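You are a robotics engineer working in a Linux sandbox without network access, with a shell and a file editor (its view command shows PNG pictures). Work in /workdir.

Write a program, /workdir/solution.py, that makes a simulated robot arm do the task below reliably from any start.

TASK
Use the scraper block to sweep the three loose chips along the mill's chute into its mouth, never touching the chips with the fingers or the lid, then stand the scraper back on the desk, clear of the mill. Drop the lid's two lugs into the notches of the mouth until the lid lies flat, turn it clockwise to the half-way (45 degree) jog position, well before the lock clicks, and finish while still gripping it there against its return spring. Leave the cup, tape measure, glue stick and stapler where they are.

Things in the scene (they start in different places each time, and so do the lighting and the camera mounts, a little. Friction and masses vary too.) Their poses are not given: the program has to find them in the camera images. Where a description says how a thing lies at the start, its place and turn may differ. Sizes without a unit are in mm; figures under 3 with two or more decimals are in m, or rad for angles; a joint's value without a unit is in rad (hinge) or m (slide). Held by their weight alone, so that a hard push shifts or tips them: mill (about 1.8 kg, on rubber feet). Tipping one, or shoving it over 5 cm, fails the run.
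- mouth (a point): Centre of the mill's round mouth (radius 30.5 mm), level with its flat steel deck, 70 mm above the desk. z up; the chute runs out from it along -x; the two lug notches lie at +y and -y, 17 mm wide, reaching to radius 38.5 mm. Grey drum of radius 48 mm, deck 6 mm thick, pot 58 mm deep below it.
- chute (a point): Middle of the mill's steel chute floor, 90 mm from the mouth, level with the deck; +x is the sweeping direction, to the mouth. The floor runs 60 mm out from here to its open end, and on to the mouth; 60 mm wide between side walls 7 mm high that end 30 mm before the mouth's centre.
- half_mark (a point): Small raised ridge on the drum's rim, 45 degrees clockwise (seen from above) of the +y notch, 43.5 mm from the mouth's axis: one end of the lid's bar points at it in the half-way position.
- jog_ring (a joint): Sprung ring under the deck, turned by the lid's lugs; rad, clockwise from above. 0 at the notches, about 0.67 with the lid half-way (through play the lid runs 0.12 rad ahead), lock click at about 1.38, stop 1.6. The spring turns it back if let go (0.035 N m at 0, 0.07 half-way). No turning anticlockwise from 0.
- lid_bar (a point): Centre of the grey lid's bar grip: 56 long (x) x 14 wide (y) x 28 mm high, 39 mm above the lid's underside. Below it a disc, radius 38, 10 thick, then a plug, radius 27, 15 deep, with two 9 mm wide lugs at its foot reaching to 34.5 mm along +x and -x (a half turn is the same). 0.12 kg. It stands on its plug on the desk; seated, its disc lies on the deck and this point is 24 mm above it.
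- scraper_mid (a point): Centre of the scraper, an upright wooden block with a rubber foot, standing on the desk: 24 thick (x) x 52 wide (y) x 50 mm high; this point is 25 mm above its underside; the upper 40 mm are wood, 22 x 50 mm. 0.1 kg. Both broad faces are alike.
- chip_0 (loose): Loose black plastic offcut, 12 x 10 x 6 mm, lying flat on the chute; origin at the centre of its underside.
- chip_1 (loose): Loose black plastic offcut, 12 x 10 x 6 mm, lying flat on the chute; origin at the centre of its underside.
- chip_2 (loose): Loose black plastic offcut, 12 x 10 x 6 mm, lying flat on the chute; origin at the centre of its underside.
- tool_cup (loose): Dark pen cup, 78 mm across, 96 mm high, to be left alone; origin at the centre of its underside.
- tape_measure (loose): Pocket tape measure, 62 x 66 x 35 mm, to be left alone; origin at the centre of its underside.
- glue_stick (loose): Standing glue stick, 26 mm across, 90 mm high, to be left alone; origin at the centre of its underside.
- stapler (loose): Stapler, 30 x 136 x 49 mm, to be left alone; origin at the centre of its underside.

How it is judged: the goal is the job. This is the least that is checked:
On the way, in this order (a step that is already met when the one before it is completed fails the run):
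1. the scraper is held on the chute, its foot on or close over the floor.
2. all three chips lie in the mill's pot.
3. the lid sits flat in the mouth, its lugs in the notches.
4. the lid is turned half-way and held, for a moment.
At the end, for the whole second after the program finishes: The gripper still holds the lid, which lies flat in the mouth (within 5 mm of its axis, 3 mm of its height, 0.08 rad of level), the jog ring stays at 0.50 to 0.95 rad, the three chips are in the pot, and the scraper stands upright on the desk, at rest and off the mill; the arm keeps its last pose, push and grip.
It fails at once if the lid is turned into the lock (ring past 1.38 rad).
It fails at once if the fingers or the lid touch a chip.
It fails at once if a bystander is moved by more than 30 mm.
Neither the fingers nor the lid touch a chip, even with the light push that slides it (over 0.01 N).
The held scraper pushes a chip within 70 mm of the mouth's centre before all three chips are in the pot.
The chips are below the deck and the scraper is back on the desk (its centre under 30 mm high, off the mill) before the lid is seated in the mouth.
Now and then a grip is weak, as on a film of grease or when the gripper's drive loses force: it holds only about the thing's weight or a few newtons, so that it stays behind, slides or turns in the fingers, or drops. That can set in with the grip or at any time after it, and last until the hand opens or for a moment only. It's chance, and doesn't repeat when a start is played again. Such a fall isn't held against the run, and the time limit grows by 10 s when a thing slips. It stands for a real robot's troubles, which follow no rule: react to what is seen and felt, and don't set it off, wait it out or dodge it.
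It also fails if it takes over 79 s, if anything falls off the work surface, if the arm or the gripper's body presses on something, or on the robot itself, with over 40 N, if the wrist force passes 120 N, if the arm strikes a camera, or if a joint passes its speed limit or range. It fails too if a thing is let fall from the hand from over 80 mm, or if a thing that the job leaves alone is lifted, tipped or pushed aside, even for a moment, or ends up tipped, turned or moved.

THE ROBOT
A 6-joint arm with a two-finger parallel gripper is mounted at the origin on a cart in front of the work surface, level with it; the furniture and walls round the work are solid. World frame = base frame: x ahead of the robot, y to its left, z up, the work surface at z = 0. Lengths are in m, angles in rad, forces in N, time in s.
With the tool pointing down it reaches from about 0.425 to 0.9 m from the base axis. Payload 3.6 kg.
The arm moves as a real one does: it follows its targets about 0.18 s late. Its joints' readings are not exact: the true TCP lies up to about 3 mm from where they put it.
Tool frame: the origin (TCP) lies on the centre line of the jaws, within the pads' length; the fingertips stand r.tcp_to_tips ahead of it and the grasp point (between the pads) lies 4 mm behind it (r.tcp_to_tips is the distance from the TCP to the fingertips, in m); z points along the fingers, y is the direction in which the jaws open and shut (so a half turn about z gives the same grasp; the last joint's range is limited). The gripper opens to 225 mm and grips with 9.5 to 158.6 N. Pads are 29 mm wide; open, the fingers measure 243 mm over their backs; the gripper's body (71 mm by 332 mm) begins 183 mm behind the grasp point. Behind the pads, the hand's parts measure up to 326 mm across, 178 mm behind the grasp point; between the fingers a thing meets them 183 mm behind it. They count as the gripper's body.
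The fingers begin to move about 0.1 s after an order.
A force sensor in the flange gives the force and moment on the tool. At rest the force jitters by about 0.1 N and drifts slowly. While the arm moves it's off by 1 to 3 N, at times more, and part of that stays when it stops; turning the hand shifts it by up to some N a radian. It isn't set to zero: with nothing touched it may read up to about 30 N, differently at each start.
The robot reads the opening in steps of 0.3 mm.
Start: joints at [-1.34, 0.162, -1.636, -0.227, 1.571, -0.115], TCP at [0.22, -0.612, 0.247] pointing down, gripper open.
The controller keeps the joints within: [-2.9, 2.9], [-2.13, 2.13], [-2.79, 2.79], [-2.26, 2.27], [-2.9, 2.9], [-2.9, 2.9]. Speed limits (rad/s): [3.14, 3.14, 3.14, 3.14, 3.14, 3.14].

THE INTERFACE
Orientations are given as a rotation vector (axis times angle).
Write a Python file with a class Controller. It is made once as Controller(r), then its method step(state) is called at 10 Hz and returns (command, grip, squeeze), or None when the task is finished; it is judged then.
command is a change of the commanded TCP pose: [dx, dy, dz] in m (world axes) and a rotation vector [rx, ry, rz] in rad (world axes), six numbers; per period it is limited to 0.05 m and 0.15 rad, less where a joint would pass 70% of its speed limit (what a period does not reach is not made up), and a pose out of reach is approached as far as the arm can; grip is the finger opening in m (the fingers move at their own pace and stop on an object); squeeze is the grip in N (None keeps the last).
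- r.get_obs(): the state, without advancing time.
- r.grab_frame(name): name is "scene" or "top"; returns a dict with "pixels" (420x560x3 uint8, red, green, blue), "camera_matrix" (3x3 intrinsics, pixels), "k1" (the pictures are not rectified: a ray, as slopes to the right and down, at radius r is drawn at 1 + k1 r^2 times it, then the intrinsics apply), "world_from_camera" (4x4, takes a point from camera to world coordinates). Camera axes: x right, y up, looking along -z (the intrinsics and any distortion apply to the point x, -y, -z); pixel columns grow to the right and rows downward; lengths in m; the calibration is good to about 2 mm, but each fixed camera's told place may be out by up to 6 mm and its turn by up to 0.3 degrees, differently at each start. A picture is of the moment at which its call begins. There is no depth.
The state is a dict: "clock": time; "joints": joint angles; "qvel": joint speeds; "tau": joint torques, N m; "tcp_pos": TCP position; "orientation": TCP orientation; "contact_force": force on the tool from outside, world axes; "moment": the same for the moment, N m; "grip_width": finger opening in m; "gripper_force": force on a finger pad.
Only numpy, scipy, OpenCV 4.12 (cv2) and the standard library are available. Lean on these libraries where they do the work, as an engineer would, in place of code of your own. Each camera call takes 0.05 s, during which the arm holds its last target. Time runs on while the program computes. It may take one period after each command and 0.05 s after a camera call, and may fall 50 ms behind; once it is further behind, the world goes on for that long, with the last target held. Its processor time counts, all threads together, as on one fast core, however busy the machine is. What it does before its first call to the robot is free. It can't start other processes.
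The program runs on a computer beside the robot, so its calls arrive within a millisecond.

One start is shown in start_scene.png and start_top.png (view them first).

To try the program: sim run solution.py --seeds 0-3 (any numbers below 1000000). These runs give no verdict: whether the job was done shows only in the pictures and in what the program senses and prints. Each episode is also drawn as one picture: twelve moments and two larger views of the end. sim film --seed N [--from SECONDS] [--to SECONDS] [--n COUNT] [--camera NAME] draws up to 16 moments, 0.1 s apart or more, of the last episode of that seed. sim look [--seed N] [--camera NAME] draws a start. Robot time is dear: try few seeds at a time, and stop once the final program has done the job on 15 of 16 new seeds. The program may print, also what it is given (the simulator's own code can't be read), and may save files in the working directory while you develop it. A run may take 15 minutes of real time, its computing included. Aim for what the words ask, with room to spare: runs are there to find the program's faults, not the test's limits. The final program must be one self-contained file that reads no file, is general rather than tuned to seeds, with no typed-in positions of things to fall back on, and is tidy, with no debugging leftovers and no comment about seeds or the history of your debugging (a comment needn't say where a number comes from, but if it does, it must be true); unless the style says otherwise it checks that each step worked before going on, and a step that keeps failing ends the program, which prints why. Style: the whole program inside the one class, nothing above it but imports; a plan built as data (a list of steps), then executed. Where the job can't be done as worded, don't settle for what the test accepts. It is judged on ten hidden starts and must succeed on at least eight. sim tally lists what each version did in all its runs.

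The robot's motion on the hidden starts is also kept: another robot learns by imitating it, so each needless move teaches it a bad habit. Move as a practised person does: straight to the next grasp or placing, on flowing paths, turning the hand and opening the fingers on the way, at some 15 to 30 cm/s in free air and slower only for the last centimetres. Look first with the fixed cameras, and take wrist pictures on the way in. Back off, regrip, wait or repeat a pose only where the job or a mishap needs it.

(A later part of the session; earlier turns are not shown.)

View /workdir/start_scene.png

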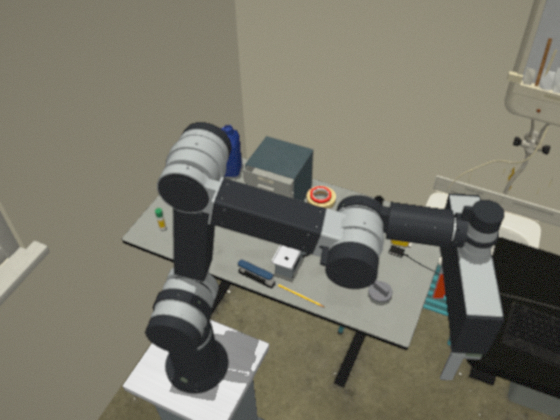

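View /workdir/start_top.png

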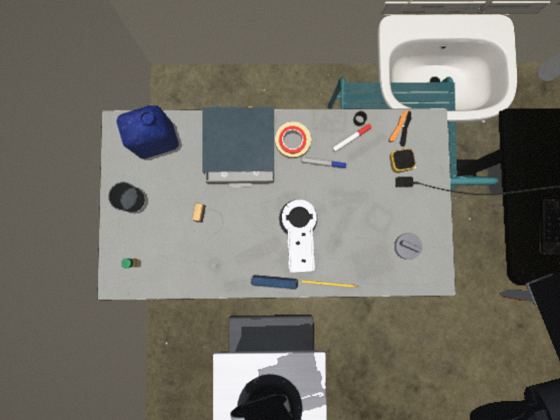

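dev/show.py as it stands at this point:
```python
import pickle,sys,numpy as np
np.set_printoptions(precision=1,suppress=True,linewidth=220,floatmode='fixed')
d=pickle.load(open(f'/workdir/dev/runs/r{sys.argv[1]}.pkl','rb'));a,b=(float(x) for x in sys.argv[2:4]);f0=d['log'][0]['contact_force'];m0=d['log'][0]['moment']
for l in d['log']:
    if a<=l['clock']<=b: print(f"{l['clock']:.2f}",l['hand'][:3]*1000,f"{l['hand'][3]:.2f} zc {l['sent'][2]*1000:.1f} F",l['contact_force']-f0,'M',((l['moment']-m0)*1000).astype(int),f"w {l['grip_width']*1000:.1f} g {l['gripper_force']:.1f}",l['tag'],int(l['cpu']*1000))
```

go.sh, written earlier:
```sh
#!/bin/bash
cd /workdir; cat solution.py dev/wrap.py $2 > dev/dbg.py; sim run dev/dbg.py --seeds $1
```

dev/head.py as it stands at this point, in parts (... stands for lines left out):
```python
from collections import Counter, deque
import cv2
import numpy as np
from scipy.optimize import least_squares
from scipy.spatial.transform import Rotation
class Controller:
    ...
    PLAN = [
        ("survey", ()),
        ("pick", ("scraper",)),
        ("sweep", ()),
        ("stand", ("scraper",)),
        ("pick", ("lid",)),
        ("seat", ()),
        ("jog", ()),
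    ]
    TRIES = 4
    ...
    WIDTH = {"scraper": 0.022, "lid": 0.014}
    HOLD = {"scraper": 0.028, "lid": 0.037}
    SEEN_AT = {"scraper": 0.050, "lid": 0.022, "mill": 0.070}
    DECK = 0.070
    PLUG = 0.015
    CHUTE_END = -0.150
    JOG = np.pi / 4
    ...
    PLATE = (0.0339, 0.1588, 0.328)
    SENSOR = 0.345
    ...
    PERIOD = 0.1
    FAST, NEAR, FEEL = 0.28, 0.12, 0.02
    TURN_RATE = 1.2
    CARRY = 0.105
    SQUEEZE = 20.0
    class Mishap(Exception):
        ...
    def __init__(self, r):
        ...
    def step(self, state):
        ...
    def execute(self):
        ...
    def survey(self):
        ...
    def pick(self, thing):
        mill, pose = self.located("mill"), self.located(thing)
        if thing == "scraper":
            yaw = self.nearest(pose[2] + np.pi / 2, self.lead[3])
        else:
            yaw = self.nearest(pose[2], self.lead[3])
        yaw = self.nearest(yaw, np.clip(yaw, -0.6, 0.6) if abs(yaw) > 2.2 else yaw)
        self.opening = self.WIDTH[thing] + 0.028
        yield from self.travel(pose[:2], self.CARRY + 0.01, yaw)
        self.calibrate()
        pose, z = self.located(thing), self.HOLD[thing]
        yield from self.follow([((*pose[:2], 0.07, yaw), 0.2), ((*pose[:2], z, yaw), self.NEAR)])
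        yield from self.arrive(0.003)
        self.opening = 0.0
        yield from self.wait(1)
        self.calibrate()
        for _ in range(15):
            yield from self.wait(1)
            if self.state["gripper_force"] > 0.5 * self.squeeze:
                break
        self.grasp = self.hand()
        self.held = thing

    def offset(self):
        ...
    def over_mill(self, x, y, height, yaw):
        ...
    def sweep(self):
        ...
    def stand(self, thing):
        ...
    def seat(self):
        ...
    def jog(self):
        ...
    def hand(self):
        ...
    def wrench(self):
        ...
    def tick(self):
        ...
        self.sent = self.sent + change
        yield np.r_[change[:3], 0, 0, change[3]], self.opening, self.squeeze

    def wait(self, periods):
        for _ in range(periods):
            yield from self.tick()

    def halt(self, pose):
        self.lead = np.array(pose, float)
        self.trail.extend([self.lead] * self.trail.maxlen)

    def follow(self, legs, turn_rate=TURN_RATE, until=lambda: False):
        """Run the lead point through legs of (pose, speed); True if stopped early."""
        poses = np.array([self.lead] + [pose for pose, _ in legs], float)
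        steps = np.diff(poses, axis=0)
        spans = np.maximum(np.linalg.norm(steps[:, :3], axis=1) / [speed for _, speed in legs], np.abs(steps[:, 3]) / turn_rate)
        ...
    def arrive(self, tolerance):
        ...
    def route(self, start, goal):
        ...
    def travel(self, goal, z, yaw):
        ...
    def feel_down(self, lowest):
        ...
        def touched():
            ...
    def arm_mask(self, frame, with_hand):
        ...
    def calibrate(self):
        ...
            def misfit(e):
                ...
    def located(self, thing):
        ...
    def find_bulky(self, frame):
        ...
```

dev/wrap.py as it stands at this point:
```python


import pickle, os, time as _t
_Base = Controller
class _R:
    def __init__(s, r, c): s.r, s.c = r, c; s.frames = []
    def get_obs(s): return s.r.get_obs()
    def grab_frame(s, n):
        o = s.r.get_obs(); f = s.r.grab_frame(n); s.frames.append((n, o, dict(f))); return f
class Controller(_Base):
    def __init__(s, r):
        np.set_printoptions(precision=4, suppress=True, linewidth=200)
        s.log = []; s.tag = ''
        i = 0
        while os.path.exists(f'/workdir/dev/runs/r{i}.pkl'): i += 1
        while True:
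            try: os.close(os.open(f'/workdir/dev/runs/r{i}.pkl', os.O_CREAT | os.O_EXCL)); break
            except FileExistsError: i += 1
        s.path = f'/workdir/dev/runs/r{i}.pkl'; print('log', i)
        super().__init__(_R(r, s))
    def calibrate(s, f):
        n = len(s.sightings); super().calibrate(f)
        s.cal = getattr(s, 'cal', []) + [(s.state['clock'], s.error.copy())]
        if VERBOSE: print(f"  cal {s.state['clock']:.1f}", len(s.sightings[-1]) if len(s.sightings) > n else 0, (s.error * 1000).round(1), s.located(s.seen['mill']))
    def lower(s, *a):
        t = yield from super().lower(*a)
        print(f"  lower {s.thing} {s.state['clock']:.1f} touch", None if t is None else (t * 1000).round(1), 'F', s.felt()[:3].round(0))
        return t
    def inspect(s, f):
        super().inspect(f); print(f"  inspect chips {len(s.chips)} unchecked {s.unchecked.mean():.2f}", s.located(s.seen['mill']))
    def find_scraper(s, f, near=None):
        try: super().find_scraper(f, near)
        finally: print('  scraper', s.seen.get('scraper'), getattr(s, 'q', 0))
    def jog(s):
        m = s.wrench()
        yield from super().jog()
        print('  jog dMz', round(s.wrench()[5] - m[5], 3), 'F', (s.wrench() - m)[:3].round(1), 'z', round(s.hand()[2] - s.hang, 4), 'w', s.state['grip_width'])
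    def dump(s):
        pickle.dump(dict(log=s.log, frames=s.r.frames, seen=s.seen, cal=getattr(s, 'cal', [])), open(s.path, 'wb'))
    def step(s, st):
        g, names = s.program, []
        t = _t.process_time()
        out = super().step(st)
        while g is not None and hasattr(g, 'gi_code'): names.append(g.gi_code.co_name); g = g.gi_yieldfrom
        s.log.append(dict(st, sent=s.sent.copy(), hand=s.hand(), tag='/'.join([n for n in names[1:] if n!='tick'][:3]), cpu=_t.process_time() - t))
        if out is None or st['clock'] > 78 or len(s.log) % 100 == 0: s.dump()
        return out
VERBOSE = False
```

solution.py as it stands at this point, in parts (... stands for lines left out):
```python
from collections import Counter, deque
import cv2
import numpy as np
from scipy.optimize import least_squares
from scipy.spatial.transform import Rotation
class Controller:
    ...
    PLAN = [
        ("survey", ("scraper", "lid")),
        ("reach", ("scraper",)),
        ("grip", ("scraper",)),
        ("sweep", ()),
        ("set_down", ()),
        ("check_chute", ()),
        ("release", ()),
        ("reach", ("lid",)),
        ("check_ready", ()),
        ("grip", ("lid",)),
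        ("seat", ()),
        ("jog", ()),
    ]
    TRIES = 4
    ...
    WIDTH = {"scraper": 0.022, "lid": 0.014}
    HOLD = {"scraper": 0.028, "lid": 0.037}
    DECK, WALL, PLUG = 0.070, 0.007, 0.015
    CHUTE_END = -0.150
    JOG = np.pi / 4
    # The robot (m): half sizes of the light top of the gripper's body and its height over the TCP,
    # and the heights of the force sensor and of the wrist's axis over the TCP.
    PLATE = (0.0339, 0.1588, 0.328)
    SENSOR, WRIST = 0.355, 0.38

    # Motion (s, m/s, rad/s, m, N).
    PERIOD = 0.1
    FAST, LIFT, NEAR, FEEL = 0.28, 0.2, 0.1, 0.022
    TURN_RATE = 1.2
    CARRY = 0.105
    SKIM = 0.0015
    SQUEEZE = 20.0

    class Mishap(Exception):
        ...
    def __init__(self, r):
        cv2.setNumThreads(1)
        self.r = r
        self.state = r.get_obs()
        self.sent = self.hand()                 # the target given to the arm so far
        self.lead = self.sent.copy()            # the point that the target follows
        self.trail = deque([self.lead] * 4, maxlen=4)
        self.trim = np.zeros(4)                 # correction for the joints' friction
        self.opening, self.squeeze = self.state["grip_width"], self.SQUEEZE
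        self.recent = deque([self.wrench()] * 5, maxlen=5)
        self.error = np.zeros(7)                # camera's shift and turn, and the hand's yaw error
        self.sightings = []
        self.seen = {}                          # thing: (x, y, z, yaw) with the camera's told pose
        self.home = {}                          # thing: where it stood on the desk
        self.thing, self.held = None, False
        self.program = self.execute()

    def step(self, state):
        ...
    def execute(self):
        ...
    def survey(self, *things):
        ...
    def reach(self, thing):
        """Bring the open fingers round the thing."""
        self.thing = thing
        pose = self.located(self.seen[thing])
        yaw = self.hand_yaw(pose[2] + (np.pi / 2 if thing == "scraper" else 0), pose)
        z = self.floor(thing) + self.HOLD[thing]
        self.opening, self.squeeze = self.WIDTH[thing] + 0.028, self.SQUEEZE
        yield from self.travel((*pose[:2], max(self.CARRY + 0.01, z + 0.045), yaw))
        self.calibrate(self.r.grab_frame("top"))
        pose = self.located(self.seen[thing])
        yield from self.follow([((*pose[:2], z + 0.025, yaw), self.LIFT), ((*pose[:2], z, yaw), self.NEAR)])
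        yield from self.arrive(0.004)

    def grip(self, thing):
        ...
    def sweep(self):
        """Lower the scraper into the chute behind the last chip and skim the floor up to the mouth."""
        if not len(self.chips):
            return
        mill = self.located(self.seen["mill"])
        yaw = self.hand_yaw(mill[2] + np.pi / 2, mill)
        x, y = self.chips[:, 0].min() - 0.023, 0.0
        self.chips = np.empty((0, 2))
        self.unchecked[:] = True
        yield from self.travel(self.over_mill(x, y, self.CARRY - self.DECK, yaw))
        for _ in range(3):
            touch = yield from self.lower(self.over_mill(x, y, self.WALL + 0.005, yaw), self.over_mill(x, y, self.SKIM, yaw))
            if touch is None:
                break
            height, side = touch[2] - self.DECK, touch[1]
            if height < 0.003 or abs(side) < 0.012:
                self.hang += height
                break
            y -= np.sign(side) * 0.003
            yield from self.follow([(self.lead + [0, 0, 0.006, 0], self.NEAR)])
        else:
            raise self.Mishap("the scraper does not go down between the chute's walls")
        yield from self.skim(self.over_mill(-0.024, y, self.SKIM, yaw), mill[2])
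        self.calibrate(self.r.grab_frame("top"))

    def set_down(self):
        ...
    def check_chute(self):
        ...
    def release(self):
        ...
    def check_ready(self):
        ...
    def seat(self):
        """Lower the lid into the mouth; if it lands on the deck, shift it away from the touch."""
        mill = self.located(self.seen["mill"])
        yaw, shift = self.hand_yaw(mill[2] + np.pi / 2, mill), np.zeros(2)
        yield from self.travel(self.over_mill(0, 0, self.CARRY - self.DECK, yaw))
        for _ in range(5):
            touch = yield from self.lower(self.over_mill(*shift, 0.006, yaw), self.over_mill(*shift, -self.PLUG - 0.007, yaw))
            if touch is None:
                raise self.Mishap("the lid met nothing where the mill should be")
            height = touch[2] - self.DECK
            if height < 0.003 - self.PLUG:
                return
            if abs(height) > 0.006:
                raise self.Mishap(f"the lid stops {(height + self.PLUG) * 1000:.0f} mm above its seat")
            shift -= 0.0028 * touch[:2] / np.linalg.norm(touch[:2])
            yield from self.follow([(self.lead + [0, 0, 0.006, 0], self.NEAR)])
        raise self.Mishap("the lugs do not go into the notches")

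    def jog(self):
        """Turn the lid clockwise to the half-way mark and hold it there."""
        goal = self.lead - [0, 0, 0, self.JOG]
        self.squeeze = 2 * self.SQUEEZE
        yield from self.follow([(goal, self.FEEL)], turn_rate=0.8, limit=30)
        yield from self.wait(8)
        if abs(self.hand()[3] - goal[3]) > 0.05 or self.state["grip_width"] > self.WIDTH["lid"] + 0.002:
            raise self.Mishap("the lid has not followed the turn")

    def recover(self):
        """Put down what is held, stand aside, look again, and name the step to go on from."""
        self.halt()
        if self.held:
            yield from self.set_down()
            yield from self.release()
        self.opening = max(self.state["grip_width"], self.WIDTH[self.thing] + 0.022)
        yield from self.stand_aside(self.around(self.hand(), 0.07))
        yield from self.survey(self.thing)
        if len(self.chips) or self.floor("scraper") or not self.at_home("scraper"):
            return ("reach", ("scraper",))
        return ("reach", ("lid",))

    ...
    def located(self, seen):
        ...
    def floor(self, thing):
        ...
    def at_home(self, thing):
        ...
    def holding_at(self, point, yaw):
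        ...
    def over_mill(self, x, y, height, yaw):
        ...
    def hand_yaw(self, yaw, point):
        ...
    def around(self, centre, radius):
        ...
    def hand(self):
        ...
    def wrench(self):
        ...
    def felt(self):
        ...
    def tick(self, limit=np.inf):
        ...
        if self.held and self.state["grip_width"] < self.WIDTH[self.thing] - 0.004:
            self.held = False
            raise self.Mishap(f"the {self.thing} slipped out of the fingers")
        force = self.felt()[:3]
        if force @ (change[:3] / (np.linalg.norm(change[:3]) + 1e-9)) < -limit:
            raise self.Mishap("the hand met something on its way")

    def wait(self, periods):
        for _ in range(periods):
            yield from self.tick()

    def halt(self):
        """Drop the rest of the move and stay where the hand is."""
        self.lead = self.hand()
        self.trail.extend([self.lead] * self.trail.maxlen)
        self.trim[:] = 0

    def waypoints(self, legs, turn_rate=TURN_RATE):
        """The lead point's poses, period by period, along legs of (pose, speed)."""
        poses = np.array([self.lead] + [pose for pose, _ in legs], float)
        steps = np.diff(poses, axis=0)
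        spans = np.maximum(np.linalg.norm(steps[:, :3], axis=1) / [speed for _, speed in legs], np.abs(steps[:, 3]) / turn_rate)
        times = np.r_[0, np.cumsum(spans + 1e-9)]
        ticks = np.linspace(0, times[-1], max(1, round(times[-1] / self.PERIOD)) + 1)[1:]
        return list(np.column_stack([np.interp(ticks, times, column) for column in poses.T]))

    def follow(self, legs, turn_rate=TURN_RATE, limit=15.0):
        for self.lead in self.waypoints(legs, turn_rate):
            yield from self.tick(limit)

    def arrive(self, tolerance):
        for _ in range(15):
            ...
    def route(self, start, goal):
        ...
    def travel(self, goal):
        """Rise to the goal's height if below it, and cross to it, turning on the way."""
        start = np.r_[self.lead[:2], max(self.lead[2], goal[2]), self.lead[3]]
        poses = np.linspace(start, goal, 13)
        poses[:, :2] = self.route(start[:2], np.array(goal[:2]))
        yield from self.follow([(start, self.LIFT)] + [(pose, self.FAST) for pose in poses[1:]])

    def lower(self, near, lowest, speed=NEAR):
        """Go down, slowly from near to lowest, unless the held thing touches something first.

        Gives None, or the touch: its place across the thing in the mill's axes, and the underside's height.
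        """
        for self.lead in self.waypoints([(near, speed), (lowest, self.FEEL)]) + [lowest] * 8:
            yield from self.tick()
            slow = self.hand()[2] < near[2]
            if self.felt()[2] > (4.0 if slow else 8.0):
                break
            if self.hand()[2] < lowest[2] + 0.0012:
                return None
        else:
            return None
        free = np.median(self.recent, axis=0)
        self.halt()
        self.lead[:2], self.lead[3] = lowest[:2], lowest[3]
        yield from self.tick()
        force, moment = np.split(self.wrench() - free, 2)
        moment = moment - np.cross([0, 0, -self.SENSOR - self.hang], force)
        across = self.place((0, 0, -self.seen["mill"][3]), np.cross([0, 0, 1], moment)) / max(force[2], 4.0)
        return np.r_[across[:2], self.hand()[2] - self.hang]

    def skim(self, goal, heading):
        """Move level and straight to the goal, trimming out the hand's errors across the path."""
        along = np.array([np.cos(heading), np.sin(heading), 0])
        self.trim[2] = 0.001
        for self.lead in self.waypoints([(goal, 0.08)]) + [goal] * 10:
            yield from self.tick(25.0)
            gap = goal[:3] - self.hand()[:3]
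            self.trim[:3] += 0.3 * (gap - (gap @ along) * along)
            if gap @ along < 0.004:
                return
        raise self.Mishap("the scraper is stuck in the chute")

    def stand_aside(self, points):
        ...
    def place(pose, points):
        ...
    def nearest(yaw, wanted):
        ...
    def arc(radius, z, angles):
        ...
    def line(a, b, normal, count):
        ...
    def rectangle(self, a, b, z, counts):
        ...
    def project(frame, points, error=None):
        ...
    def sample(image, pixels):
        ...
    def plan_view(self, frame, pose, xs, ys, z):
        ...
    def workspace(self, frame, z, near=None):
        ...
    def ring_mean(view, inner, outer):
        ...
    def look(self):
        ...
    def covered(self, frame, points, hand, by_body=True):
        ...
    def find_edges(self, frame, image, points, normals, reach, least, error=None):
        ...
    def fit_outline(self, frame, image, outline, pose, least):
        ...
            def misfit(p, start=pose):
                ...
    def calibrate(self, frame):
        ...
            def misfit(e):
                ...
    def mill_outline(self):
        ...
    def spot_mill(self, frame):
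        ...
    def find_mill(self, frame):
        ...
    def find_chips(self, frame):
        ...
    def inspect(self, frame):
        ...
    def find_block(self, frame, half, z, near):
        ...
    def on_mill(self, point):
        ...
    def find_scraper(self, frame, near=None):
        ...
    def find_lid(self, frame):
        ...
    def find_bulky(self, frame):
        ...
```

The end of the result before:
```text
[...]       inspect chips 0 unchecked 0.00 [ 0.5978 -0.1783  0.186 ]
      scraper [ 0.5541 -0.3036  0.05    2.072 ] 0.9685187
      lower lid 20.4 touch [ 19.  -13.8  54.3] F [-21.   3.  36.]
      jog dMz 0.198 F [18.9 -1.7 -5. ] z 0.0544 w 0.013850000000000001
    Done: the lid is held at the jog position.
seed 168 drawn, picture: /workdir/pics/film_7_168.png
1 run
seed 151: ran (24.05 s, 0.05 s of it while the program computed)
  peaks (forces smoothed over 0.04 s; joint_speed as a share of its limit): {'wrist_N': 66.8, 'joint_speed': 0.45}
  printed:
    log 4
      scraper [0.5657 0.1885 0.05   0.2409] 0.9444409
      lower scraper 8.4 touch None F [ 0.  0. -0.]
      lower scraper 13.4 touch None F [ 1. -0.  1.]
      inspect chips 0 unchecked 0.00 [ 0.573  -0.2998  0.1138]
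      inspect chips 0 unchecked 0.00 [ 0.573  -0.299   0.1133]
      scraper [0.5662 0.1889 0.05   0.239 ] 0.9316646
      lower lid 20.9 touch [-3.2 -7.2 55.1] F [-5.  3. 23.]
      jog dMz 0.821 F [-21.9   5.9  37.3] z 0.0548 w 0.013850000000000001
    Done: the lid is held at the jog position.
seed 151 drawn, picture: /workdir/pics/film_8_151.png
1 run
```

```bash
cd /workdir; python3 dev/show.py 1 5 7.4; echo; python3 dev/show.py 2 7.8 9.3;echo; python3 dev/show.py 2 19.6 22.6; echo;  python3 dev/show.py 3 5.9 8.5; echo; python3 dev/show.py 4 8 10.3; echo; python3 dev/show.py 4 20.3 23
```

```text
5.06 [404.6 -78.8 134.6] -1.32 zc 120.2 F [0.3 2.0 0.2] M [250  49 -46] w 22.2 g 19.6 sweep/lower/lower 0
5.16 [398.7 -60.6 130.1] -1.34 zc 113.5 F [0.8 1.1 1.0] M [255 -27 -50] w 22.2 g 19.6 sweep/lower/lower 0
5.26 [394.1 -48.8 123.6] -1.35 zc 108.7 F [-1.0  1.7 -2.0] M [280 -21 -32] w 22.2 g 19.6 sweep/lower/lower 0
5.36 [393.9 -44.1 119.7] -1.36 zc 106.0 F [-0.6  0.6  0.3] M [102  41 -24] w 22.2 g 19.6 sweep/lower/lower 0
5.46 [393.8 -42.1 114.9] -1.36 zc 103.7 F [-0.9  0.2 -0.4] M [ 50 -10 -32] w 22.2 g 19.6 sweep/lower/lower 0
5.56 [393.3 -41.3 110.3] -1.36 zc 102.1 F [ 0.2 -0.7 -0.7] M [ 20  20 -10] w 22.2 g 19.6 sweep/lower/lower 0
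5.66 [393.0 -41.0 106.9] -1.36 zc 101.0 F [-0.2 -0.0 -1.0] M [  5 -12  -9] w 22.2 g 19.6 sweep/lower/lower 0
5.76 [392.9 -40.8 104.4] -1.36 zc 100.4 F [-0.5 -0.2 -0.6] M [  9 -15 -32] w 22.2 g 19.6 sweep/lower/lower 0
5.86 [392.7 -40.7 102.7] -1.36 zc 100.4 F [0.5 0.1 0.1] M [  7 -23 -17] w 22.2 g 19.6 sweep/lower/lower 0
5.96 [392.7 -40.7 101.7] -1.36 zc 100.4 F [-0.4 -0.5 -0.5] M [  4   3 -19] w 22.2 g 19.6 sweep/lower/lower 1
6.06 [392.7 -40.6 101.2] -1.36 zc 101.4 F [-0.1 -0.1 -0.1] M [  8  -7 -16] w 22.2 g 19.6 sweep/skim 0
6.16 [392.7 -40.5 101.0] -1.36 zc 101.1 F [-0.3 -0.6 -0.1] M [-31 -27 -38] w 22.2 g 19.6 sweep/skim 0
6.26 [392.3 -39.8  99.9] -1.36 zc 101.2 F [-1.1 -0.1  0.3] M [ -83 -112  -29] w 22.2 g 19.5 sweep/skim 0
6.36 [392.9 -39.9  98.7] -1.36 zc 103.6 F [-39.4  -3.0  52.1] M [-1432 14097   -53] w 22.4 g 20.9 recover/set_down/travel 1
6.46 [395.6 -39.6  98.6] -1.36 zc 112.2 F [-12.1  -4.6  15.1] M [-1352  4280    -3] w 22.2 g 19.2 recover/set_down/travel 0
6.56 [395.6 -38.2 100.0] -1.36 zc 120.9 F [2.3 1.7 0.9] M [ 231 -386  -21] w 22.2 g 19.7 recover/set_down/travel 0
6.66 [392.0 -38.5 103.8] -1.36 zc 129.6 F [-1.7  2.4 -1.7] M [160 171  -5] w 22.2 g 19.7 recover/set_down/travel 0
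6.76 [392.9 -43.9 111.9] -1.35 zc 133.4 F [-0.3  2.0 -1.0] M [191  43   1] w 22.2 g 19.7 recover/set_down/travel 0
6.86 [395.5 -54.6 119.9] -1.34 zc 133.4 F [-0.6  1.6 -0.3] M [238 -98 -29] w 22.2 g 19.7 recover/set_down/travel 0
6.96 [400.5 -71.6 128.0] -1.32 zc 133.4 F [-1.4  2.8 -0.3] M [211  42  -6] w 22.2 g 19.7 recover/set_down/travel 0
7.06 [405.6 -93.5 131.3] -1.30 zc 133.4 F [0.3 1.2 2.5] M [ 78 -56 -24] w 22.2 g 19.7 recover/set_down/travel 0
7.16 [ 409.2 -117.1  130.9] -1.27 zc 133.4 F [-0.3 -0.4 -1.6] M [47 61  8] w 22.2 g 19.7 recover/set_down/travel 0
7.26 [ 415.4 -143.0  131.3] -1.24 zc 133.4 F [ 0.5 -0.2 -1.7] M [ -9 -28  33] w 22.2 g 19.7 recover/set_down/travel 0
7.36 [ 421.7 -169.2  131.6] -1.21 zc 133.4 F [-1.2  1.6 -2.0] M [-20 -36  45] w 22.2 g 19.7 recover/set_down/travel 0

7.85 [438.7 -72.5 125.7] 1.37 zc 108.6 F [1.8 0.6 0.3] M [-327   92 -571] w 21.9 g 20.0 sweep/lower/lower 0
7.95 [437.6 -77.9 120.5] 1.38 zc 105.8 F [ 1.0 -0.5  0.2] M [-145   57 -588] w 21.9 g 20.0 sweep/lower/lower 0
8.05 [436.7 -80.2 114.4] 1.39 zc 103.6 F [ 2.8 -0.1 -1.3] M [ -86   81 -577] w 21.9 g 20.0 sweep/lower/lower 0
8.15 [436.1 -81.3 109.8] 1.39 zc 101.9 F [ 2.3 -0.4 -0.3] M [ -50   41 -571] w 21.9 g 20.0 sweep/lower/lower 0
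8.25 [435.8 -81.9 106.5] 1.39 zc 100.8 F [ 2.1 -0.1 -0.8] M [ -39   44 -607] w 21.9 g 20.0 sweep/lower/lower 0
8.35 [435.7 -82.2 104.1] 1.38 zc 100.3 F [ 1.5  0.7 -0.8] M [ -47   41 -576] w 21.9 g 20.0 sweep/lower/lower 0
8.45 [435.6 -82.4 102.5] 1.38 zc 100.3 F [ 2.1  0.2 -0.3] M [ -39   32 -609] w 21.9 g 20.0 sweep/lower/lower 0
8.55 [435.5 -82.5 101.5] 1.38 zc 101.3 F [ 2.3  0.4 -0.7] M [ -43   43 -588] w 21.9 g 20.0 sweep/skim 0
8.65 [435.6 -82.6 101.1] 1.38 zc 100.9 F [ 2.2 -0.0  0.4] M [ -44   38 -594] w 21.9 g 20.0 sweep/skim 0
8.75 [435.2 -82.4  99.9] 1.38 zc 101.0 F [2.1 0.2 1.0] M [ -46   30 -593] w 21.9 g 20.0 sweep/skim 0
8.85 [436.1 -82.8  98.8] 1.38 zc 103.9 F [-28.7   8.6  45.5] M [ 2898 11446  -608] w 22.2 g 20.2 recover/set_down/travel 2
8.95 [438.8 -83.8  98.7] 1.38 zc 112.5 F [-4.1  1.9 13.3] M [ 766 2883 -608] w 21.9 g 20.5 recover/set_down/travel 0
9.05 [438.6 -83.7 100.2] 1.38 zc 121.1 F [ 4.2  0.2 -0.6] M [ -63 -213 -590] w 21.9 g 20.0 recover/set_down/travel 0
9.15 [435.1 -81.9 104.1] 1.38 zc 129.7 F [ 1.0 -1.3 -2.9] M [-199  246 -586] w 21.9 g 20.0 recover/set_down/travel 0
9.25 [436.4 -76.7 112.6] 1.37 zc 133.3 F [ 1.1 -0.6 -0.8] M [-266   93 -582] w 21.9 g 20.0 recover/set_down/travel 1

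19.60 [439.2 -84.1 114.5] 1.38 zc 103.6 F [ 1.8  0.3 -1.0] M [ -77   47 -601] w 21.9 g 20.0 sweep/lower/lower 0
19.70 [438.7 -84.5 109.7] 1.39 zc 101.9 F [ 1.7 -0.2 -0.8] M [ -42   68 -589] w 21.9 g 20.0 sweep/lower/lower 0
19.80 [438.5 -84.6 106.4] 1.39 zc 100.8 F [ 2.0  0.4 -0.2] M [ -14   38 -586] w 21.9 g 20.0 sweep/lower/lower 0
19.90 [438.4 -84.7 104.1] 1.39 zc 100.2 F [ 1.7  0.2 -0.4] M [ -12   27 -574] w 21.9 g 20.0 sweep/lower/lower 0
20.00 [438.4 -84.8 102.5] 1.39 zc 100.2 F [ 2.9  0.3 -0.7] M [ -19   38 -586] w 21.9 g 20.0 sweep/lower/lower 0
20.10 [438.3 -84.8 101.4] 1.39 zc 101.2 F [ 2.7  0.0 -0.8] M [ -31   34 -605] w 21.9 g 20.0 sweep/skim 0
20.20 [438.4 -84.8 101.0] 1.39 zc 100.9 F [2.6 0.0 0.1] M [ -43   28 -597] w 21.9 g 20.0 sweep/skim 0
20.30 [438.0 -84.7  99.8] 1.39 zc 101.0 F [ 2.1 -0.1  0.2] M [ -56   26 -597] w 21.9 g 20.0 sweep/skim 0
20.40 [438.3 -84.8  97.9] 1.39 zc 101.6 F [-0.8  1.0  1.3] M [ 222  872 -586] w 21.9 g 20.0 sweep/skim 0
20.50 [443.7 -86.7  98.6] 1.39 zc 101.9 F [ 1.1  0.9 -0.3] M [  -6  123 -614] w 21.9 g 20.0 sweep/skim 1
20.60 [451.7 -88.4 100.1] 1.39 zc 101.8 F [ 1.7 -1.0 -0.6] M [ -34   72 -613] w 21.9 g 20.0 sweep/skim 0
20.70 [460.3 -89.5 101.3] 1.39 zc 101.3 F [ 1.8  0.1 -1.1] M [ -51   32 -595] w 21.9 g 20.0 sweep/skim 0
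20.80 [468.9 -90.5 101.8] 1.39 zc 100.8 F [ 1.1 -0.1 -1.5] M [   2   52 -613] w 21.9 g 20.0 sweep/skim 0
20.90 [477.4 -91.5 101.8] 1.39 zc 100.2 F [ 1.7 -0.4 -1.9] M [  -2   52 -606] w 21.9 g 20.0 sweep/skim 0
21.00 [485.7 -92.7 101.5] 1.39 zc 99.8 F [ 1.2  0.2 -0.9] M [ -16   66 -598] w 21.9 g 20.0 sweep/skim 0
21.10 [493.9 -94.2 101.1] 1.39 zc 99.6 F [ 1.8 -0.3 -0.8] M [ -10   51 -605] w 21.9 g 20.0 sweep/skim 0
21.20 [502.0 -95.8 100.7] 1.39 zc 99.5 F [ 1.4 -0.0 -0.0] M [ -34  134 -605] w 21.9 g 20.0 sweep/skim 1
21.30 [510.1 -97.5 100.4] 1.39 zc 99.6 F [ 0.8 -0.6 -0.4] M [ -38   56 -591] w 21.9 g 20.0 sweep/skim 0
21.40 [518.4 -99.3 100.4] 1.39 zc 99.6 F [ 1.9  0.5 -1.1] M [ -36    9 -604] w 21.9 g 20.0 sweep/skim 0
21.50 [ 525.7 -100.9  100.7] 1.39 zc 99.5 F [ 2.8 -0.0 -0.1] M [ -43  -24 -596] w 21.9 g 20.0 sweep/skim 0
21.60 [ 531.4 -102.1  101.0] 1.39 zc 99.4 F [ 2.5 -0.4 -0.3] M [ -32  -40 -595] w 21.9 g 20.0 sweep/skim 0
21.70 [ 535.0 -102.8  101.1] 1.39 zc 104.3 F [ 2.8 -0.1 -0.8] M [ -41  -50 -597] w 21.9 g 20.0 set_down/travel/follow 34
21.85 [ 536.4 -102.9  101.0] 1.39 zc 112.7 F [ 1.7  0.3 -0.3] M [ -29   82 -606] w 21.9 g 20.0 set_down/travel/follow 0
21.95 [ 535.5 -102.3  101.1] 1.39 zc 121.0 F [ 2.6 -0.1 -3.0] M [-102   -6 -592] w 21.9 g 20.0 set_down/travel/follow 0
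22.05 [ 534.8 -100.1  105.5] 1.38 zc 129.3 F [ 2.5 -1.1 -2.7] M [-223   40 -584] w 21.9 g 20.0 set_down/travel/follow 0
22.15 [535.6 -93.7 114.1] 1.37 zc 132.5 F [ 3.4 -3.8 -0.3] M [-293   25 -594] w 21.9 g 20.0 set_down/travel/follow 0
22.25 [536.3 -81.0 122.4] 1.34 zc 132.6 F [ 2.7 -2.1  1.1] M [-328   40 -579] w 21.9 g 20.0 set_down/travel/follow 0
22.35 [537.0 -61.7 128.1] 1.29 zc 132.7 F [ 3.2 -0.7 -0.4] M [-258   36 -583] w 21.9 g 20.0 set_down/travel/follow 0
22.45 [537.6 -36.9 130.6] 1.23 zc 132.7 F [ 1.7 -0.4  1.7] M [-145   31 -570] w 21.9 g 20.0 set_down/travel/follow 0
22.55 [537.9  -9.5 131.4] 1.17 zc 132.8 F [3.2 0.2 0.9] M [ -63   -1 -579] w 21.9 g 20.0 set_down/travel/follow 0

5.91 [ 450.3 -206.8  106.9] -1.38 zc 100.7 F [ 0.4 -0.4 -0.6] M [70 -1 32] w 21.9 g 20.0 sweep/lower/lower 0
6.01 [ 450.1 -206.7  104.3] -1.38 zc 100.2 F [ 0.3  0.6 -0.8] M [140  13  39] w 21.9 g 20.0 sweep/lower/lower 1
6.11 [ 450.0 -206.6  102.5] -1.38 zc 100.2 F [ 0.3  0.1 -1.1] M [70 22  8] w 21.9 g 20.0 sweep/lower/lower 0
6.21 [ 450.0 -206.6  101.4] -1.38 zc 100.2 F [ 0.3  0.1 -0.6] M [67  0 42] w 21.9 g 20.0 sweep/lower/lower 0
6.31 [ 450.0 -206.6  101.0] -1.38 zc 101.2 F [ 0.4 -0.1 -0.2] M [46 -5 16] w 21.9 g 20.0 sweep/skim 0
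6.41 [ 450.0 -206.6  100.8] -1.38 zc 100.9 F [-0.1 -1.2 -0.5] M [-97  38  29] w 21.9 g 20.0 sweep/skim 0
6.51 [ 450.2 -205.6  100.1] -1.38 zc 100.9 F [0.3 0.1 0.3] M [30 11 26] w 21.9 g 20.0 sweep/skim 0
6.61 [ 451.3 -204.9   99.2] -1.37 zc 101.1 F [-9.0 -0.7 17.8] M [-247 3067    9] w 21.9 g 20.0 sweep/skim 0
6.71 [ 455.6 -204.1   99.2] -1.37 zc 101.3 F [-8.7 -0.7 15.7] M [-357 2910   27] w 21.9 g 20.0 sweep/skim 0
6.81 [ 461.9 -203.1   99.3] -1.37 zc 101.5 F [-5.0 -1.6 10.9] M [-183 1935   28] w 21.9 g 20.0 sweep/skim 0
6.91 [ 469.2 -201.9   99.3] -1.37 zc 101.6 F [-3.7 -0.8  6.1] M [ -60 1052   29] w 21.9 g 20.0 sweep/skim 0
7.01 [ 477.1 -200.7   99.4] -1.37 zc 101.7 F [-0.6 -0.6 -1.5] M [106  63  19] w 21.9 g 20.0 sweep/skim 0
7.11 [ 486.2 -200.1  100.7] -1.37 zc 101.4 F [-0.9 -0.6 -0.4] M [253 153   7] w 21.9 g 20.0 sweep/skim 0
7.21 [ 494.2 -198.7  101.1] -1.38 zc 101.0 F [-1.8  0.8 -0.5] M [520 414   2] w 21.9 g 20.0 sweep/skim 0
7.31 [ 502.2 -197.2  101.4] -1.38 zc 100.6 F [-1.1  1.2 -1.1] M [490 377  13] w 21.9 g 20.0 sweep/skim 0
7.41 [ 510.3 -195.7  101.5] -1.38 zc 100.1 F [-0.6  0.3 -0.6] M [170 112   5] w 21.9 g 20.0 sweep/skim 0
7.51 [ 518.3 -194.1  101.5] -1.38 zc 99.8 F [ 0.7 -0.3  0.1] M [69 28 27] w 21.9 g 20.0 sweep/skim 0
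7.61 [ 525.9 -192.2  101.0] -1.38 zc 99.6 F [ 0.2  0.6 -0.8] M [33 49 28] w 21.9 g 20.0 sweep/skim 0
7.71 [ 533.7 -190.1  100.6] -1.38 zc 99.5 F [ 0.1 -0.3 -1.3] M [78 22 31] w 21.9 g 20.0 sweep/skim 0
7.81 [ 541.4 -188.3  100.3] -1.38 zc 99.5 F [ 0.4  0.2 -0.2] M [51 39 13] w 21.9 g 20.0 sweep/skim 0
7.91 [ 549.1 -186.8  100.1] -1.38 zc 99.6 F [ 0.4 -0.5  0.2] M [51 59  6] w 21.9 g 20.0 sweep/skim 0
8.01 [ 556.7 -185.3  100.1] -1.38 zc 99.7 F [-0.0  0.5 -0.8] M [ 77 -35  46] w 21.9 g 19.9 sweep/skim 0
8.11 [ 563.3 -184.1  100.1] -1.38 zc 99.7 F [ 0.4  0.0 -0.7] M [ 96 -59  36] w 21.9 g 20.0 sweep/skim 0
8.21 [ 568.3 -183.2  100.2] -1.38 zc 99.8 F [ 0.6  0.0 -1.0] M [ 66 -66  24] w 21.9 g 20.0 sweep/skim 0
8.31 [ 571.5 -182.7  100.2] -1.38 zc 104.9 F [ 0.1 -0.2 -0.5] M [ 70 -57  15] w 21.9 g 20.0 set_down/travel/follow 49
8.46 [ 573.1 -182.4  100.5] -1.38 zc 113.1 F [-0.2 -0.0 -0.6] M [70 -3 20] w 21.9 g 20.0 set_down/travel/follow 0

8.00 [ 454.7 -315.7  107.1] -1.45 zc 100.8 F [-0.1  0.1 -0.2] M [-1 38 21] w 21.9 g 19.9 sweep/lower/lower 0
8.10 [ 454.3 -315.4  104.5] -1.45 zc 100.2 F [ 0.4  0.0 -0.0] M [-15  27  25] w 21.9 g 19.9 sweep/lower/lower 0
8.20 [ 454.0 -315.3  102.7] -1.45 zc 100.2 F [ 0.4 -0.2 -0.1] M [-5  0 21] w 21.9 g 19.9 sweep/lower/lower 0
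8.30 [ 453.9 -315.2  101.6] -1.45 zc 100.2 F [ 0.7  0.4 -0.3] M [ 2 28 19] w 21.9 g 19.9 sweep/lower/lower 0
8.40 [ 453.8 -315.2  101.1] -1.45 zc 101.2 F [ 0.4  0.1 -0.4] M [-13  29  28] w 21.9 g 19.9 sweep/skim 1
8.50 [ 453.8 -315.1  100.9] -1.45 zc 100.9 F [ 0.5  0.4 -0.2] M [21  9 26] w 21.9 g 19.9 sweep/skim 0
8.60 [ 453.6 -315.0  100.2] -1.45 zc 100.8 F [-0.3  0.5  0.2] M [-13  16  12] w 21.9 g 19.9 sweep/skim 0
8.70 [ 454.3 -314.9   99.1] -1.45 zc 101.1 F [-6.8  0.1  8.8] M [ 249 2115   21] w 21.9 g 20.0 sweep/skim 0
8.80 [ 459.2 -314.6   99.1] -1.45 zc 101.4 F [-1.4 -1.0 -0.2] M [-22 318  -2] w 21.9 g 19.9 sweep/skim 0
8.90 [ 466.9 -314.2  100.1] -1.45 zc 101.3 F [-1.2 -0.9  0.7] M [ 46 121  26] w 21.9 g 19.9 sweep/skim 0
9.00 [ 475.3 -313.0  100.8] -1.45 zc 101.0 F [ 0.1 -0.4 -0.1] M [-3 21  2] w 21.9 g 19.9 sweep/skim 0
9.10 [ 484.0 -311.6  101.3] -1.45 zc 100.6 F [ 0.4  1.1 -0.7] M [-4  3 14] w 21.9 g 19.9 sweep/skim 1
9.20 [ 492.4 -310.3  101.4] -1.45 zc 100.2 F [-0.0 -0.9  0.6] M [-10   1  25] w 21.9 g 19.9 sweep/skim 0
9.30 [ 500.7 -309.1  101.2] -1.45 zc 99.9 F [-0.4  0.1 -0.2] M [-6 13 20] w 21.9 g 19.9 sweep/skim 0
9.40 [ 508.9 -308.1  100.9] -1.45 zc 99.7 F [ 0.5  0.4 -0.6] M [-2  9 18] w 21.9 g 19.9 sweep/skim 0
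9.50 [ 517.0 -307.1  100.7] -1.45 zc 99.6 F [0.9 0.1 0.5] M [  8 -14  34] w 21.9 g 19.8 sweep/skim 0
9.60 [ 525.1 -306.3  100.4] -1.45 zc 99.6 F [-0.1 -0.3  0.1] M [12 14 17] w 21.9 g 20.0 sweep/skim 1
9.70 [ 533.1 -305.5  100.3] -1.45 zc 99.7 F [-0.2  0.5 -0.6] M [ 18 -38   9] w 21.9 g 20.0 sweep/skim 0
9.80 [ 540.1 -304.7  100.2] -1.45 zc 99.7 F [-0.0  0.3  0.6] M [ 10 -70  19] w 21.9 g 19.9 sweep/skim 1
9.90 [ 545.3 -304.1  100.2] -1.45 zc 99.8 F [ 0.7  0.8 -0.4] M [  4 -84  30] w 21.9 g 20.0 sweep/skim 0
10.00 [ 548.6 -303.7  100.3] -1.45 zc 104.8 F [ 0.1  0.8 -0.2] M [  4 -87  10] w 21.9 g 20.0 set_down/travel/follow 47
10.15 [ 550.3 -303.4  100.5] -1.45 zc 113.1 F [ 0.1 -0.1 -0.2] M [-37  36   5] w 21.9 g 20.0 set_down/travel/follow 0
10.25 [ 550.2 -302.6  100.9] -1.45 zc 121.4 F [ 1.2 -1.0 -2.7] M [-125 -176   27] w 21.9 g 20.0 set_down/travel/follow 0

20.35 [ 573.0 -300.3  101.7] -1.46 zc 95.4 F [ 0.4  0.1 -1.2] M [-16   7  36] w 13.9 g 20.0 seat/lower/lower 0
20.45 [ 573.1 -300.2   99.5] -1.46 zc 93.2 F [ 1.0 -0.3 -0.7] M [-16  13  40] w 13.9 g 20.0 seat/lower/lower 0
20.55 [ 573.1 -300.3   97.3] -1.46 zc 91.1 F [ 0.6 -0.2 -0.4] M [-8 -1 43] w 13.9 g 20.0 seat/lower/lower 0
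20.65 [ 573.0 -300.2   95.2] -1.46 zc 88.9 F [ 0.3  0.3 -0.4] M [-18  13  17] w 13.9 g 20.0 seat/lower/lower 0
20.75 [ 573.0 -300.2   93.0] -1.46 zc 87.3 F [ 0.6  0.0 -0.6] M [-21  18  26] w 13.9 g 20.0 seat/lower/lower 0
20.85 [ 574.5 -301.2   92.8] -1.46 zc 92.8 F [-4.2  3.1 21.5] M [ 956 1815   30] w 13.9 g 20.1 seat/lower/lower 0
20.95 [ 575.4 -301.9   92.8] -1.46 zc 92.8 F [-4.3  3.3 22.7] M [1070 1998   34] w 13.9 g 20.1 jog/jog/follow 0
21.05 [ 575.4 -301.8   92.7] -1.46 zc 92.8 F [-3.1  2.4 22.9] M [ 903 1737  116] w 13.9 g 40.1 jog/jog/follow 0
21.15 [ 575.4 -301.9   92.8] -1.47 zc 92.8 F [-1.6  0.5 21.7] M [ 200 1198  186] w 13.9 g 40.1 jog/jog/follow 0
21.25 [ 575.3 -301.8   92.7] -1.50 zc 92.8 F [-2.0 -0.6 30.0] M [-123 1106  291] w 13.9 g 40.1 jog/jog/follow 0
21.35 [ 575.3 -301.8   92.7] -1.54 zc 92.8 F [-2.3  0.1 32.7] M [  39 1313  316] w 13.9 g 40.1 jog/jog/follow 0
21.45 [ 575.2 -301.8   92.7] -1.61 zc 92.8 F [-4.9  1.5 35.9] M [ 476 2208  403] w 13.9 g 40.1 jog/jog/follow 0
21.55 [ 575.2 -301.8   92.7] -1.68 zc 92.8 F [-8.0  2.7 41.3] M [1069 3422  474] w 13.9 g 40.2 jog/jog/follow 0
21.65 [ 575.1 -301.7   92.6] -1.76 zc 92.8 F [-12.4   5.2  48.1] M [1724 5035  571] w 13.9 g 40.2 jog/jog/follow 0
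21.75 [ 575.0 -301.7   92.6] -1.83 zc 92.8 F [-16.4   6.1  54.0] M [2134 6672  666] w 13.9 g 40.3 jog/jog/follow 0
21.85 [ 574.9 -301.7   92.5] -1.91 zc 92.8 F [-22.0   7.1  59.8] M [2542 8425  770] w 13.9 g 40.4 jog/jog/follow 0
21.95 [ 574.8 -301.5   92.6] -1.99 zc 92.8 F [-22.2   9.0  56.5] M [3086 8359  755] w 13.9 g 40.4 jog/jog/wait 0
22.05 [ 574.7 -301.5   92.5] -2.07 zc 92.8 F [-23.8  10.6  58.5] M [3561 9065  803] w 13.9 g 40.4 jog/jog/wait 0
22.15 [ 574.5 -301.4   92.6] -2.13 zc 92.8 F [-26.8  11.3  59.8] M [ 3884 10087   851] w 13.9 g 40.5 jog/jog/wait 0
22.25 [ 574.5 -301.5   92.6] -2.19 zc 92.8 F [-24.4   9.7  58.2] M [3169 9142  801] w 13.9 g 40.4 jog/jog/wait 0
22.35 [ 574.5 -301.5   92.6] -2.22 zc 92.8 F [-26.0   9.3  59.8] M [3225 9761  821] w 13.9 g 40.4 jog/jog/wait 0
22.45 [ 574.5 -301.4   92.5] -2.23 zc 92.8 F [-26.2   9.4  60.3] M [3260 9961  800] w 13.9 g 40.4 jog/jog/wait 0
22.55 [ 574.5 -301.4   92.6] -2.24 zc 92.8 F [-26.2   9.5  59.9] M [ 3284 10030   793] w 13.9 g 40.4 jog/jog/wait 0
22.65 [ 574.6 -301.4   92.6] -2.24 zc 92.8 F [-26.5   9.6  60.0] M [ 3281 10019   817] w 13.9 g 40.4 jog/jog/wait 0
22.75 [ 574.5 -301.5   92.5] -2.24 zc 92.8 F [-26.2   9.2  60.0] M [3233 9993  855] w 13.9 g 40.4  0
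```

```bash
cd /workdir; python3 - <<'E'
s=open('solution.py').read()
def rep(a,b):
    global s
    assert s.count(a)==1,a
    s=s.replace(a,b)
rep("FAST, LIFT, NEAR, FEEL = 0.28, 0.2, 0.1, 0.022","FAST, LIFT, NEAR, FEEL, CREEP = 0.28, 0.2, 0.1, 0.025, 0.004")
rep("self.over_mill(x, y, self.SKIM, yaw))\n            if touch","self.over_mill(x, y, 0.0035, yaw))\n            if touch")
rep("height < 0.003 or abs(side)","height < 0.005 or abs(side)")
rep("self.over_mill(*shift, -self.PLUG - 0.007, yaw))","self.over_mill(*shift, 0.0005 - self.PLUG, yaw), press=0.007)")
rep('''        self.squeeze = 2 * self.SQUEEZE
        yield from self.follow([(goal, self.FEEL)], turn_rate=0.8, limit=30)
        yield from self.wait(8)
''','''        give = np.zeros(4)
        for pose in self.waypoints([(goal, self.FEEL)], turn_rate=0.8) + [goal] * 7:
            # Give way to sideways forces, and keep a light push on the deck.
            force = (self.wrench() - self.unloaded)[:3]
            give[:3] += 3e-5 * (force - np.clip(force, [-5, -5, 4], [5, 5, 10]))
            give = np.clip(give, -0.002, 0.002)
            self.lead = pose + give
            yield from self.tick()
''')
rep("def lower(self, near, lowest, speed=NEAR):","def lower(self, near, lowest, speed=NEAR, press=0.0):")
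rep('''slowly from near to lowest, unless the held thing touches something first.
''','''slowly from near to lowest and creeping on by press, unless the held thing touches first.
''')
rep('''        for self.lead in self.waypoints([(near, speed), (lowest, self.FEEL)]) + [lowest] * 8:
''','''        end = lowest - [0, 0, press, 0]
        for self.lead in self.waypoints([(near, speed), (lowest, self.FEEL), (end, self.CREEP)]) + [end] * 8:
''')
rep("if self.hand()[2] < lowest[2] + 0.0012:","if self.hand()[2] < end[2] + 0.0015:")
rep("        free = np.median(self.recent, axis=0)\n","        self.unloaded = np.median(self.recent, axis=0)\n")
rep("self.wrench() - free","self.wrench() - self.unloaded")
rep('''        self.trim[2] = 0.001
        for self.lead in self.waypoints([(goal, 0.08)]) + [goal] * 10:
            yield from self.tick(25.0)
            gap = goal[:3] - self.hand()[:3]
            self.trim[:3] += 0.3 * (gap - (gap @ along) * along)
''','''        # The elbow sticks as it reverses and the hand dips, so the target starts high.
        self.halt(np.r_[self.lead[:2], goal[2], self.lead[3]])
        self.trim[2] = 0.003
        for self.lead in self.waypoints([(goal, 0.09)]) + [goal] * 10:
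            yield from self.tick(35.0)
            gap = goal[:3] - self.hand()[:3]
            self.trim[:3] += 0.15 * np.clip(gap - (gap @ along) * along, -0.001, 0.003)
''')
rep('''    def halt(self):
        """Drop the rest of the move and stay where the hand is."""
        self.lead = self.hand()
''','''    def halt(self, pose):
        """Drop the rest of the move and make this pose the target."""
        self.lead = pose
''')
rep('''        self.halt()
        self.lead[:2], self.lead[3] = lowest[:2], lowest[3]
''','''        self.halt(np.r_[lowest[:2], self.hand()[2] + 0.0005, lowest[3]])
''')
rep("        self.halt()\n","        self.halt(self.hand())\n")
rep("self.opening, self.squeeze = self.WIDTH[thing] + 0.028, self.SQUEEZE","self.opening = self.WIDTH[thing] + 0.028")
rep('self.opening, self.squeeze = self.state["grip_width"], self.SQUEEZE','self.opening = self.state["grip_width"]')
s=s.replace("self.squeeze","self.SQUEEZE")
rep('''    def wait(self, periods):
        for _ in range(periods):
            yield from self.tick()

''','')
rep("def follow(self, legs, turn_rate=TURN_RATE, limit=15.0):","def follow(self, legs):")
rep('''self.waypoints(legs, turn_rate):
            yield from self.tick(limit)''','''self.waypoints(legs):
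            yield from self.tick(15.0)''')
open('solution.py','w').write(s)
s=open('dev/wrap.py').read()
s=s.replace("def lower(s, *a):","def lower(s, *a, **k):").replace("lower(*a)","lower(*a, **k)").replace("m = s.wrench()\n","m = s.unloaded\n")
s=s.replace("    def dump(s):",'''    def skim(s, *a):
        n = len(s.log); f = s.wrench()
        try: yield from super().skim(*a)
        finally:
            L = s.log[n:]; print('  gap', ' '.join(f"{(l['hand'][2] - s.hang - .07) * 1000:.1f}" for l in L), 'Fmax', np.abs([l['contact_force'] - f[:3] for l in L]).max(0).round())
    def dump(s):''')
open('dev/wrap.py','w').write(s)
E
for s in 164 109 173 147; do dev/go.sh $s; done
```

```text
seed 164: ran (21.48 s, 0.08 s of it while the program computed)
  peaks (forces smoothed over 0.04 s; joint_speed as a share of its limit): {'wrist_N': 27.2, 'joint_speed': 0.29}
  printed:
    log 5
      scraper [ 0.4878 -0.45    0.05    0.6758] 0.9593491
      lower scraper 5.8 touch None F [0. 0. 0.]
      gap 4.9 4.4 3.2 0.9 1.3 2.4 3.1 3.2 3.2 3.1 2.9 2.7 2.5 2.4 2.1 Fmax [3. 1. 2.]
      lower scraper 10.5 touch None F [-0. -0.  0.]
      inspect chips 0 unchecked 0.00 [ 0.5139 -0.0149  0.2083]
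      inspect chips 0 unchecked 0.00 [ 0.5141 -0.0151  0.2127]
      scraper [ 0.4905 -0.45    0.05    0.6728] 0.94538796
      lower lid 18.5 touch [-4.5  0.1 55.2] F [-2.  1.  6.]
      jog dMz 0.012 F [-0.  -0.9 24.6] z 0.0551 w 0.013850000000000001
    Done: the lid is held at the jog position.
seed 164 drawn, picture: /workdir/pics/film_9_164.png
1 run
seed 109: ran (22.08 s, 0.18 s of it while the program computed)
  peaks (forces smoothed over 0.04 s; joint_speed as a share of its limit): {'wrist_N': 11.13, 'joint_speed': 0.44}
  printed:
    log 6
      scraper [ 0.546  -0.3523  0.05    1.9599] 0.96238476
      lower scraper 5.9 touch None F [0. 0. 0.]
      gap 4.5 4.2 3.0 0.8 1.7 2.5 3.1 3.2 3.2 3.0 2.9 2.7 2.5 2.3 2.2 2.3 2.6 2.7 Fmax [8. 1. 8.]
      lower scraper 10.3 touch None F [-0.  1.  0.]
      inspect chips 0 unchecked 0.98 [ 0.5115 -0.2527 -0.0999]
      inspect chips 0 unchecked 0.00 [ 0.5118 -0.252  -0.103 ]
      scraper [ 0.5464 -0.3534  0.05    1.9524] 0.96713775
      lower lid 19.1 touch [-33.3  17.1  55.1] F [-1.  1.  8.]
      jog dMz 0.307 F [-3.2  0.7 11.7] z 0.0549 w 0.013850000000000001
    Done: the lid is held at the jog position.
seed 109 drawn, picture: /workdir/pics/film_10_109.png
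1 run
seed 173: ran (25.38 s, 0.08 s of it while the program computed)
  peaks (forces smoothed over 0.04 s; joint_speed as a share of its limit): {'wrist_N': 7.31, 'joint_speed': 0.45}
  printed:
    log 7
      scraper [0.3513 0.3482 0.05   1.5802] 0.96613646
      lower scraper 8.8 touch None F [ 0. -0. -0.]
      gap 4.5 4.2 3.2 1.2 1.7 2.3 3.0 3.2 3.2 3.2 3.4 3.8 3.7 3.0 2.5 2.3 2.0 Fmax [2. 2. 2.]
      lower scraper 14.2 touch None F [ 0. -0.  0.]
      inspect chips 0 unchecked 0.00 [ 0.5994 -0.1473  0.0088]
      inspect chips 0 unchecked 0.00 [ 0.5992 -0.1469  0.0089]
      scraper [0.3514 0.348  0.05   1.5854] 0.94559294
      lower lid 22.4 touch [-19.8  -3.7  55.4] F [-2.  0.  7.]
      jog dMz 0.021 F [-4.1  1.4  6.7] z 0.0554 w 0.013850000000000001
    Done: the lid is held at the jog position.
seed 173 drawn, picture: /workdir/pics/film_11_173.png
1 run
seed 147: ran (26.92 s, 0.17 s of it while the program computed)
  peaks (forces smoothed over 0.04 s; joint_speed as a share of its limit): {'wrist_N': 7.83, 'joint_speed': 0.31}
  printed:
    log 8
      scraper [0.4836 0.0788 0.05   2.9625] 0.98539644
    5.0 s, sweep: the scraper slipped out of the fingers
      scraper [0.4794 0.0786 0.05   2.947 ] 0.96568704
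      lower scraper 11.5 touch None F [-0.  0.  0.]
      gap 4.5 4.3 3.6 1.8 2.5 3.5 3.4 3.3 3.1 2.9 2.7 2.5 2.3 2.1 1.9 1.9 Fmax [2. 1. 2.]
      lower scraper 16.1 touch None F [-1. -0.  0.]
      inspect chips 0 unchecked 0.00 [ 0.6066 -0.2803  0.2204]
      inspect chips 0 unchecked 0.00 [ 0.6065 -0.2797  0.2196]
      scraper [0.4846 0.0786 0.05   2.9474] 0.9777828
      lower lid 23.9 touch [-8.   0.9 55.3] F [-2.  2.  8.]
      jog dMz 0.234 F [-4.1 -0.3  7.5] z 0.0552 w 0.013850000000000001
    Done: the lid is held at the jog position.
seed 147 drawn, picture: /workdir/pics/film_12_147.png
1 run
```

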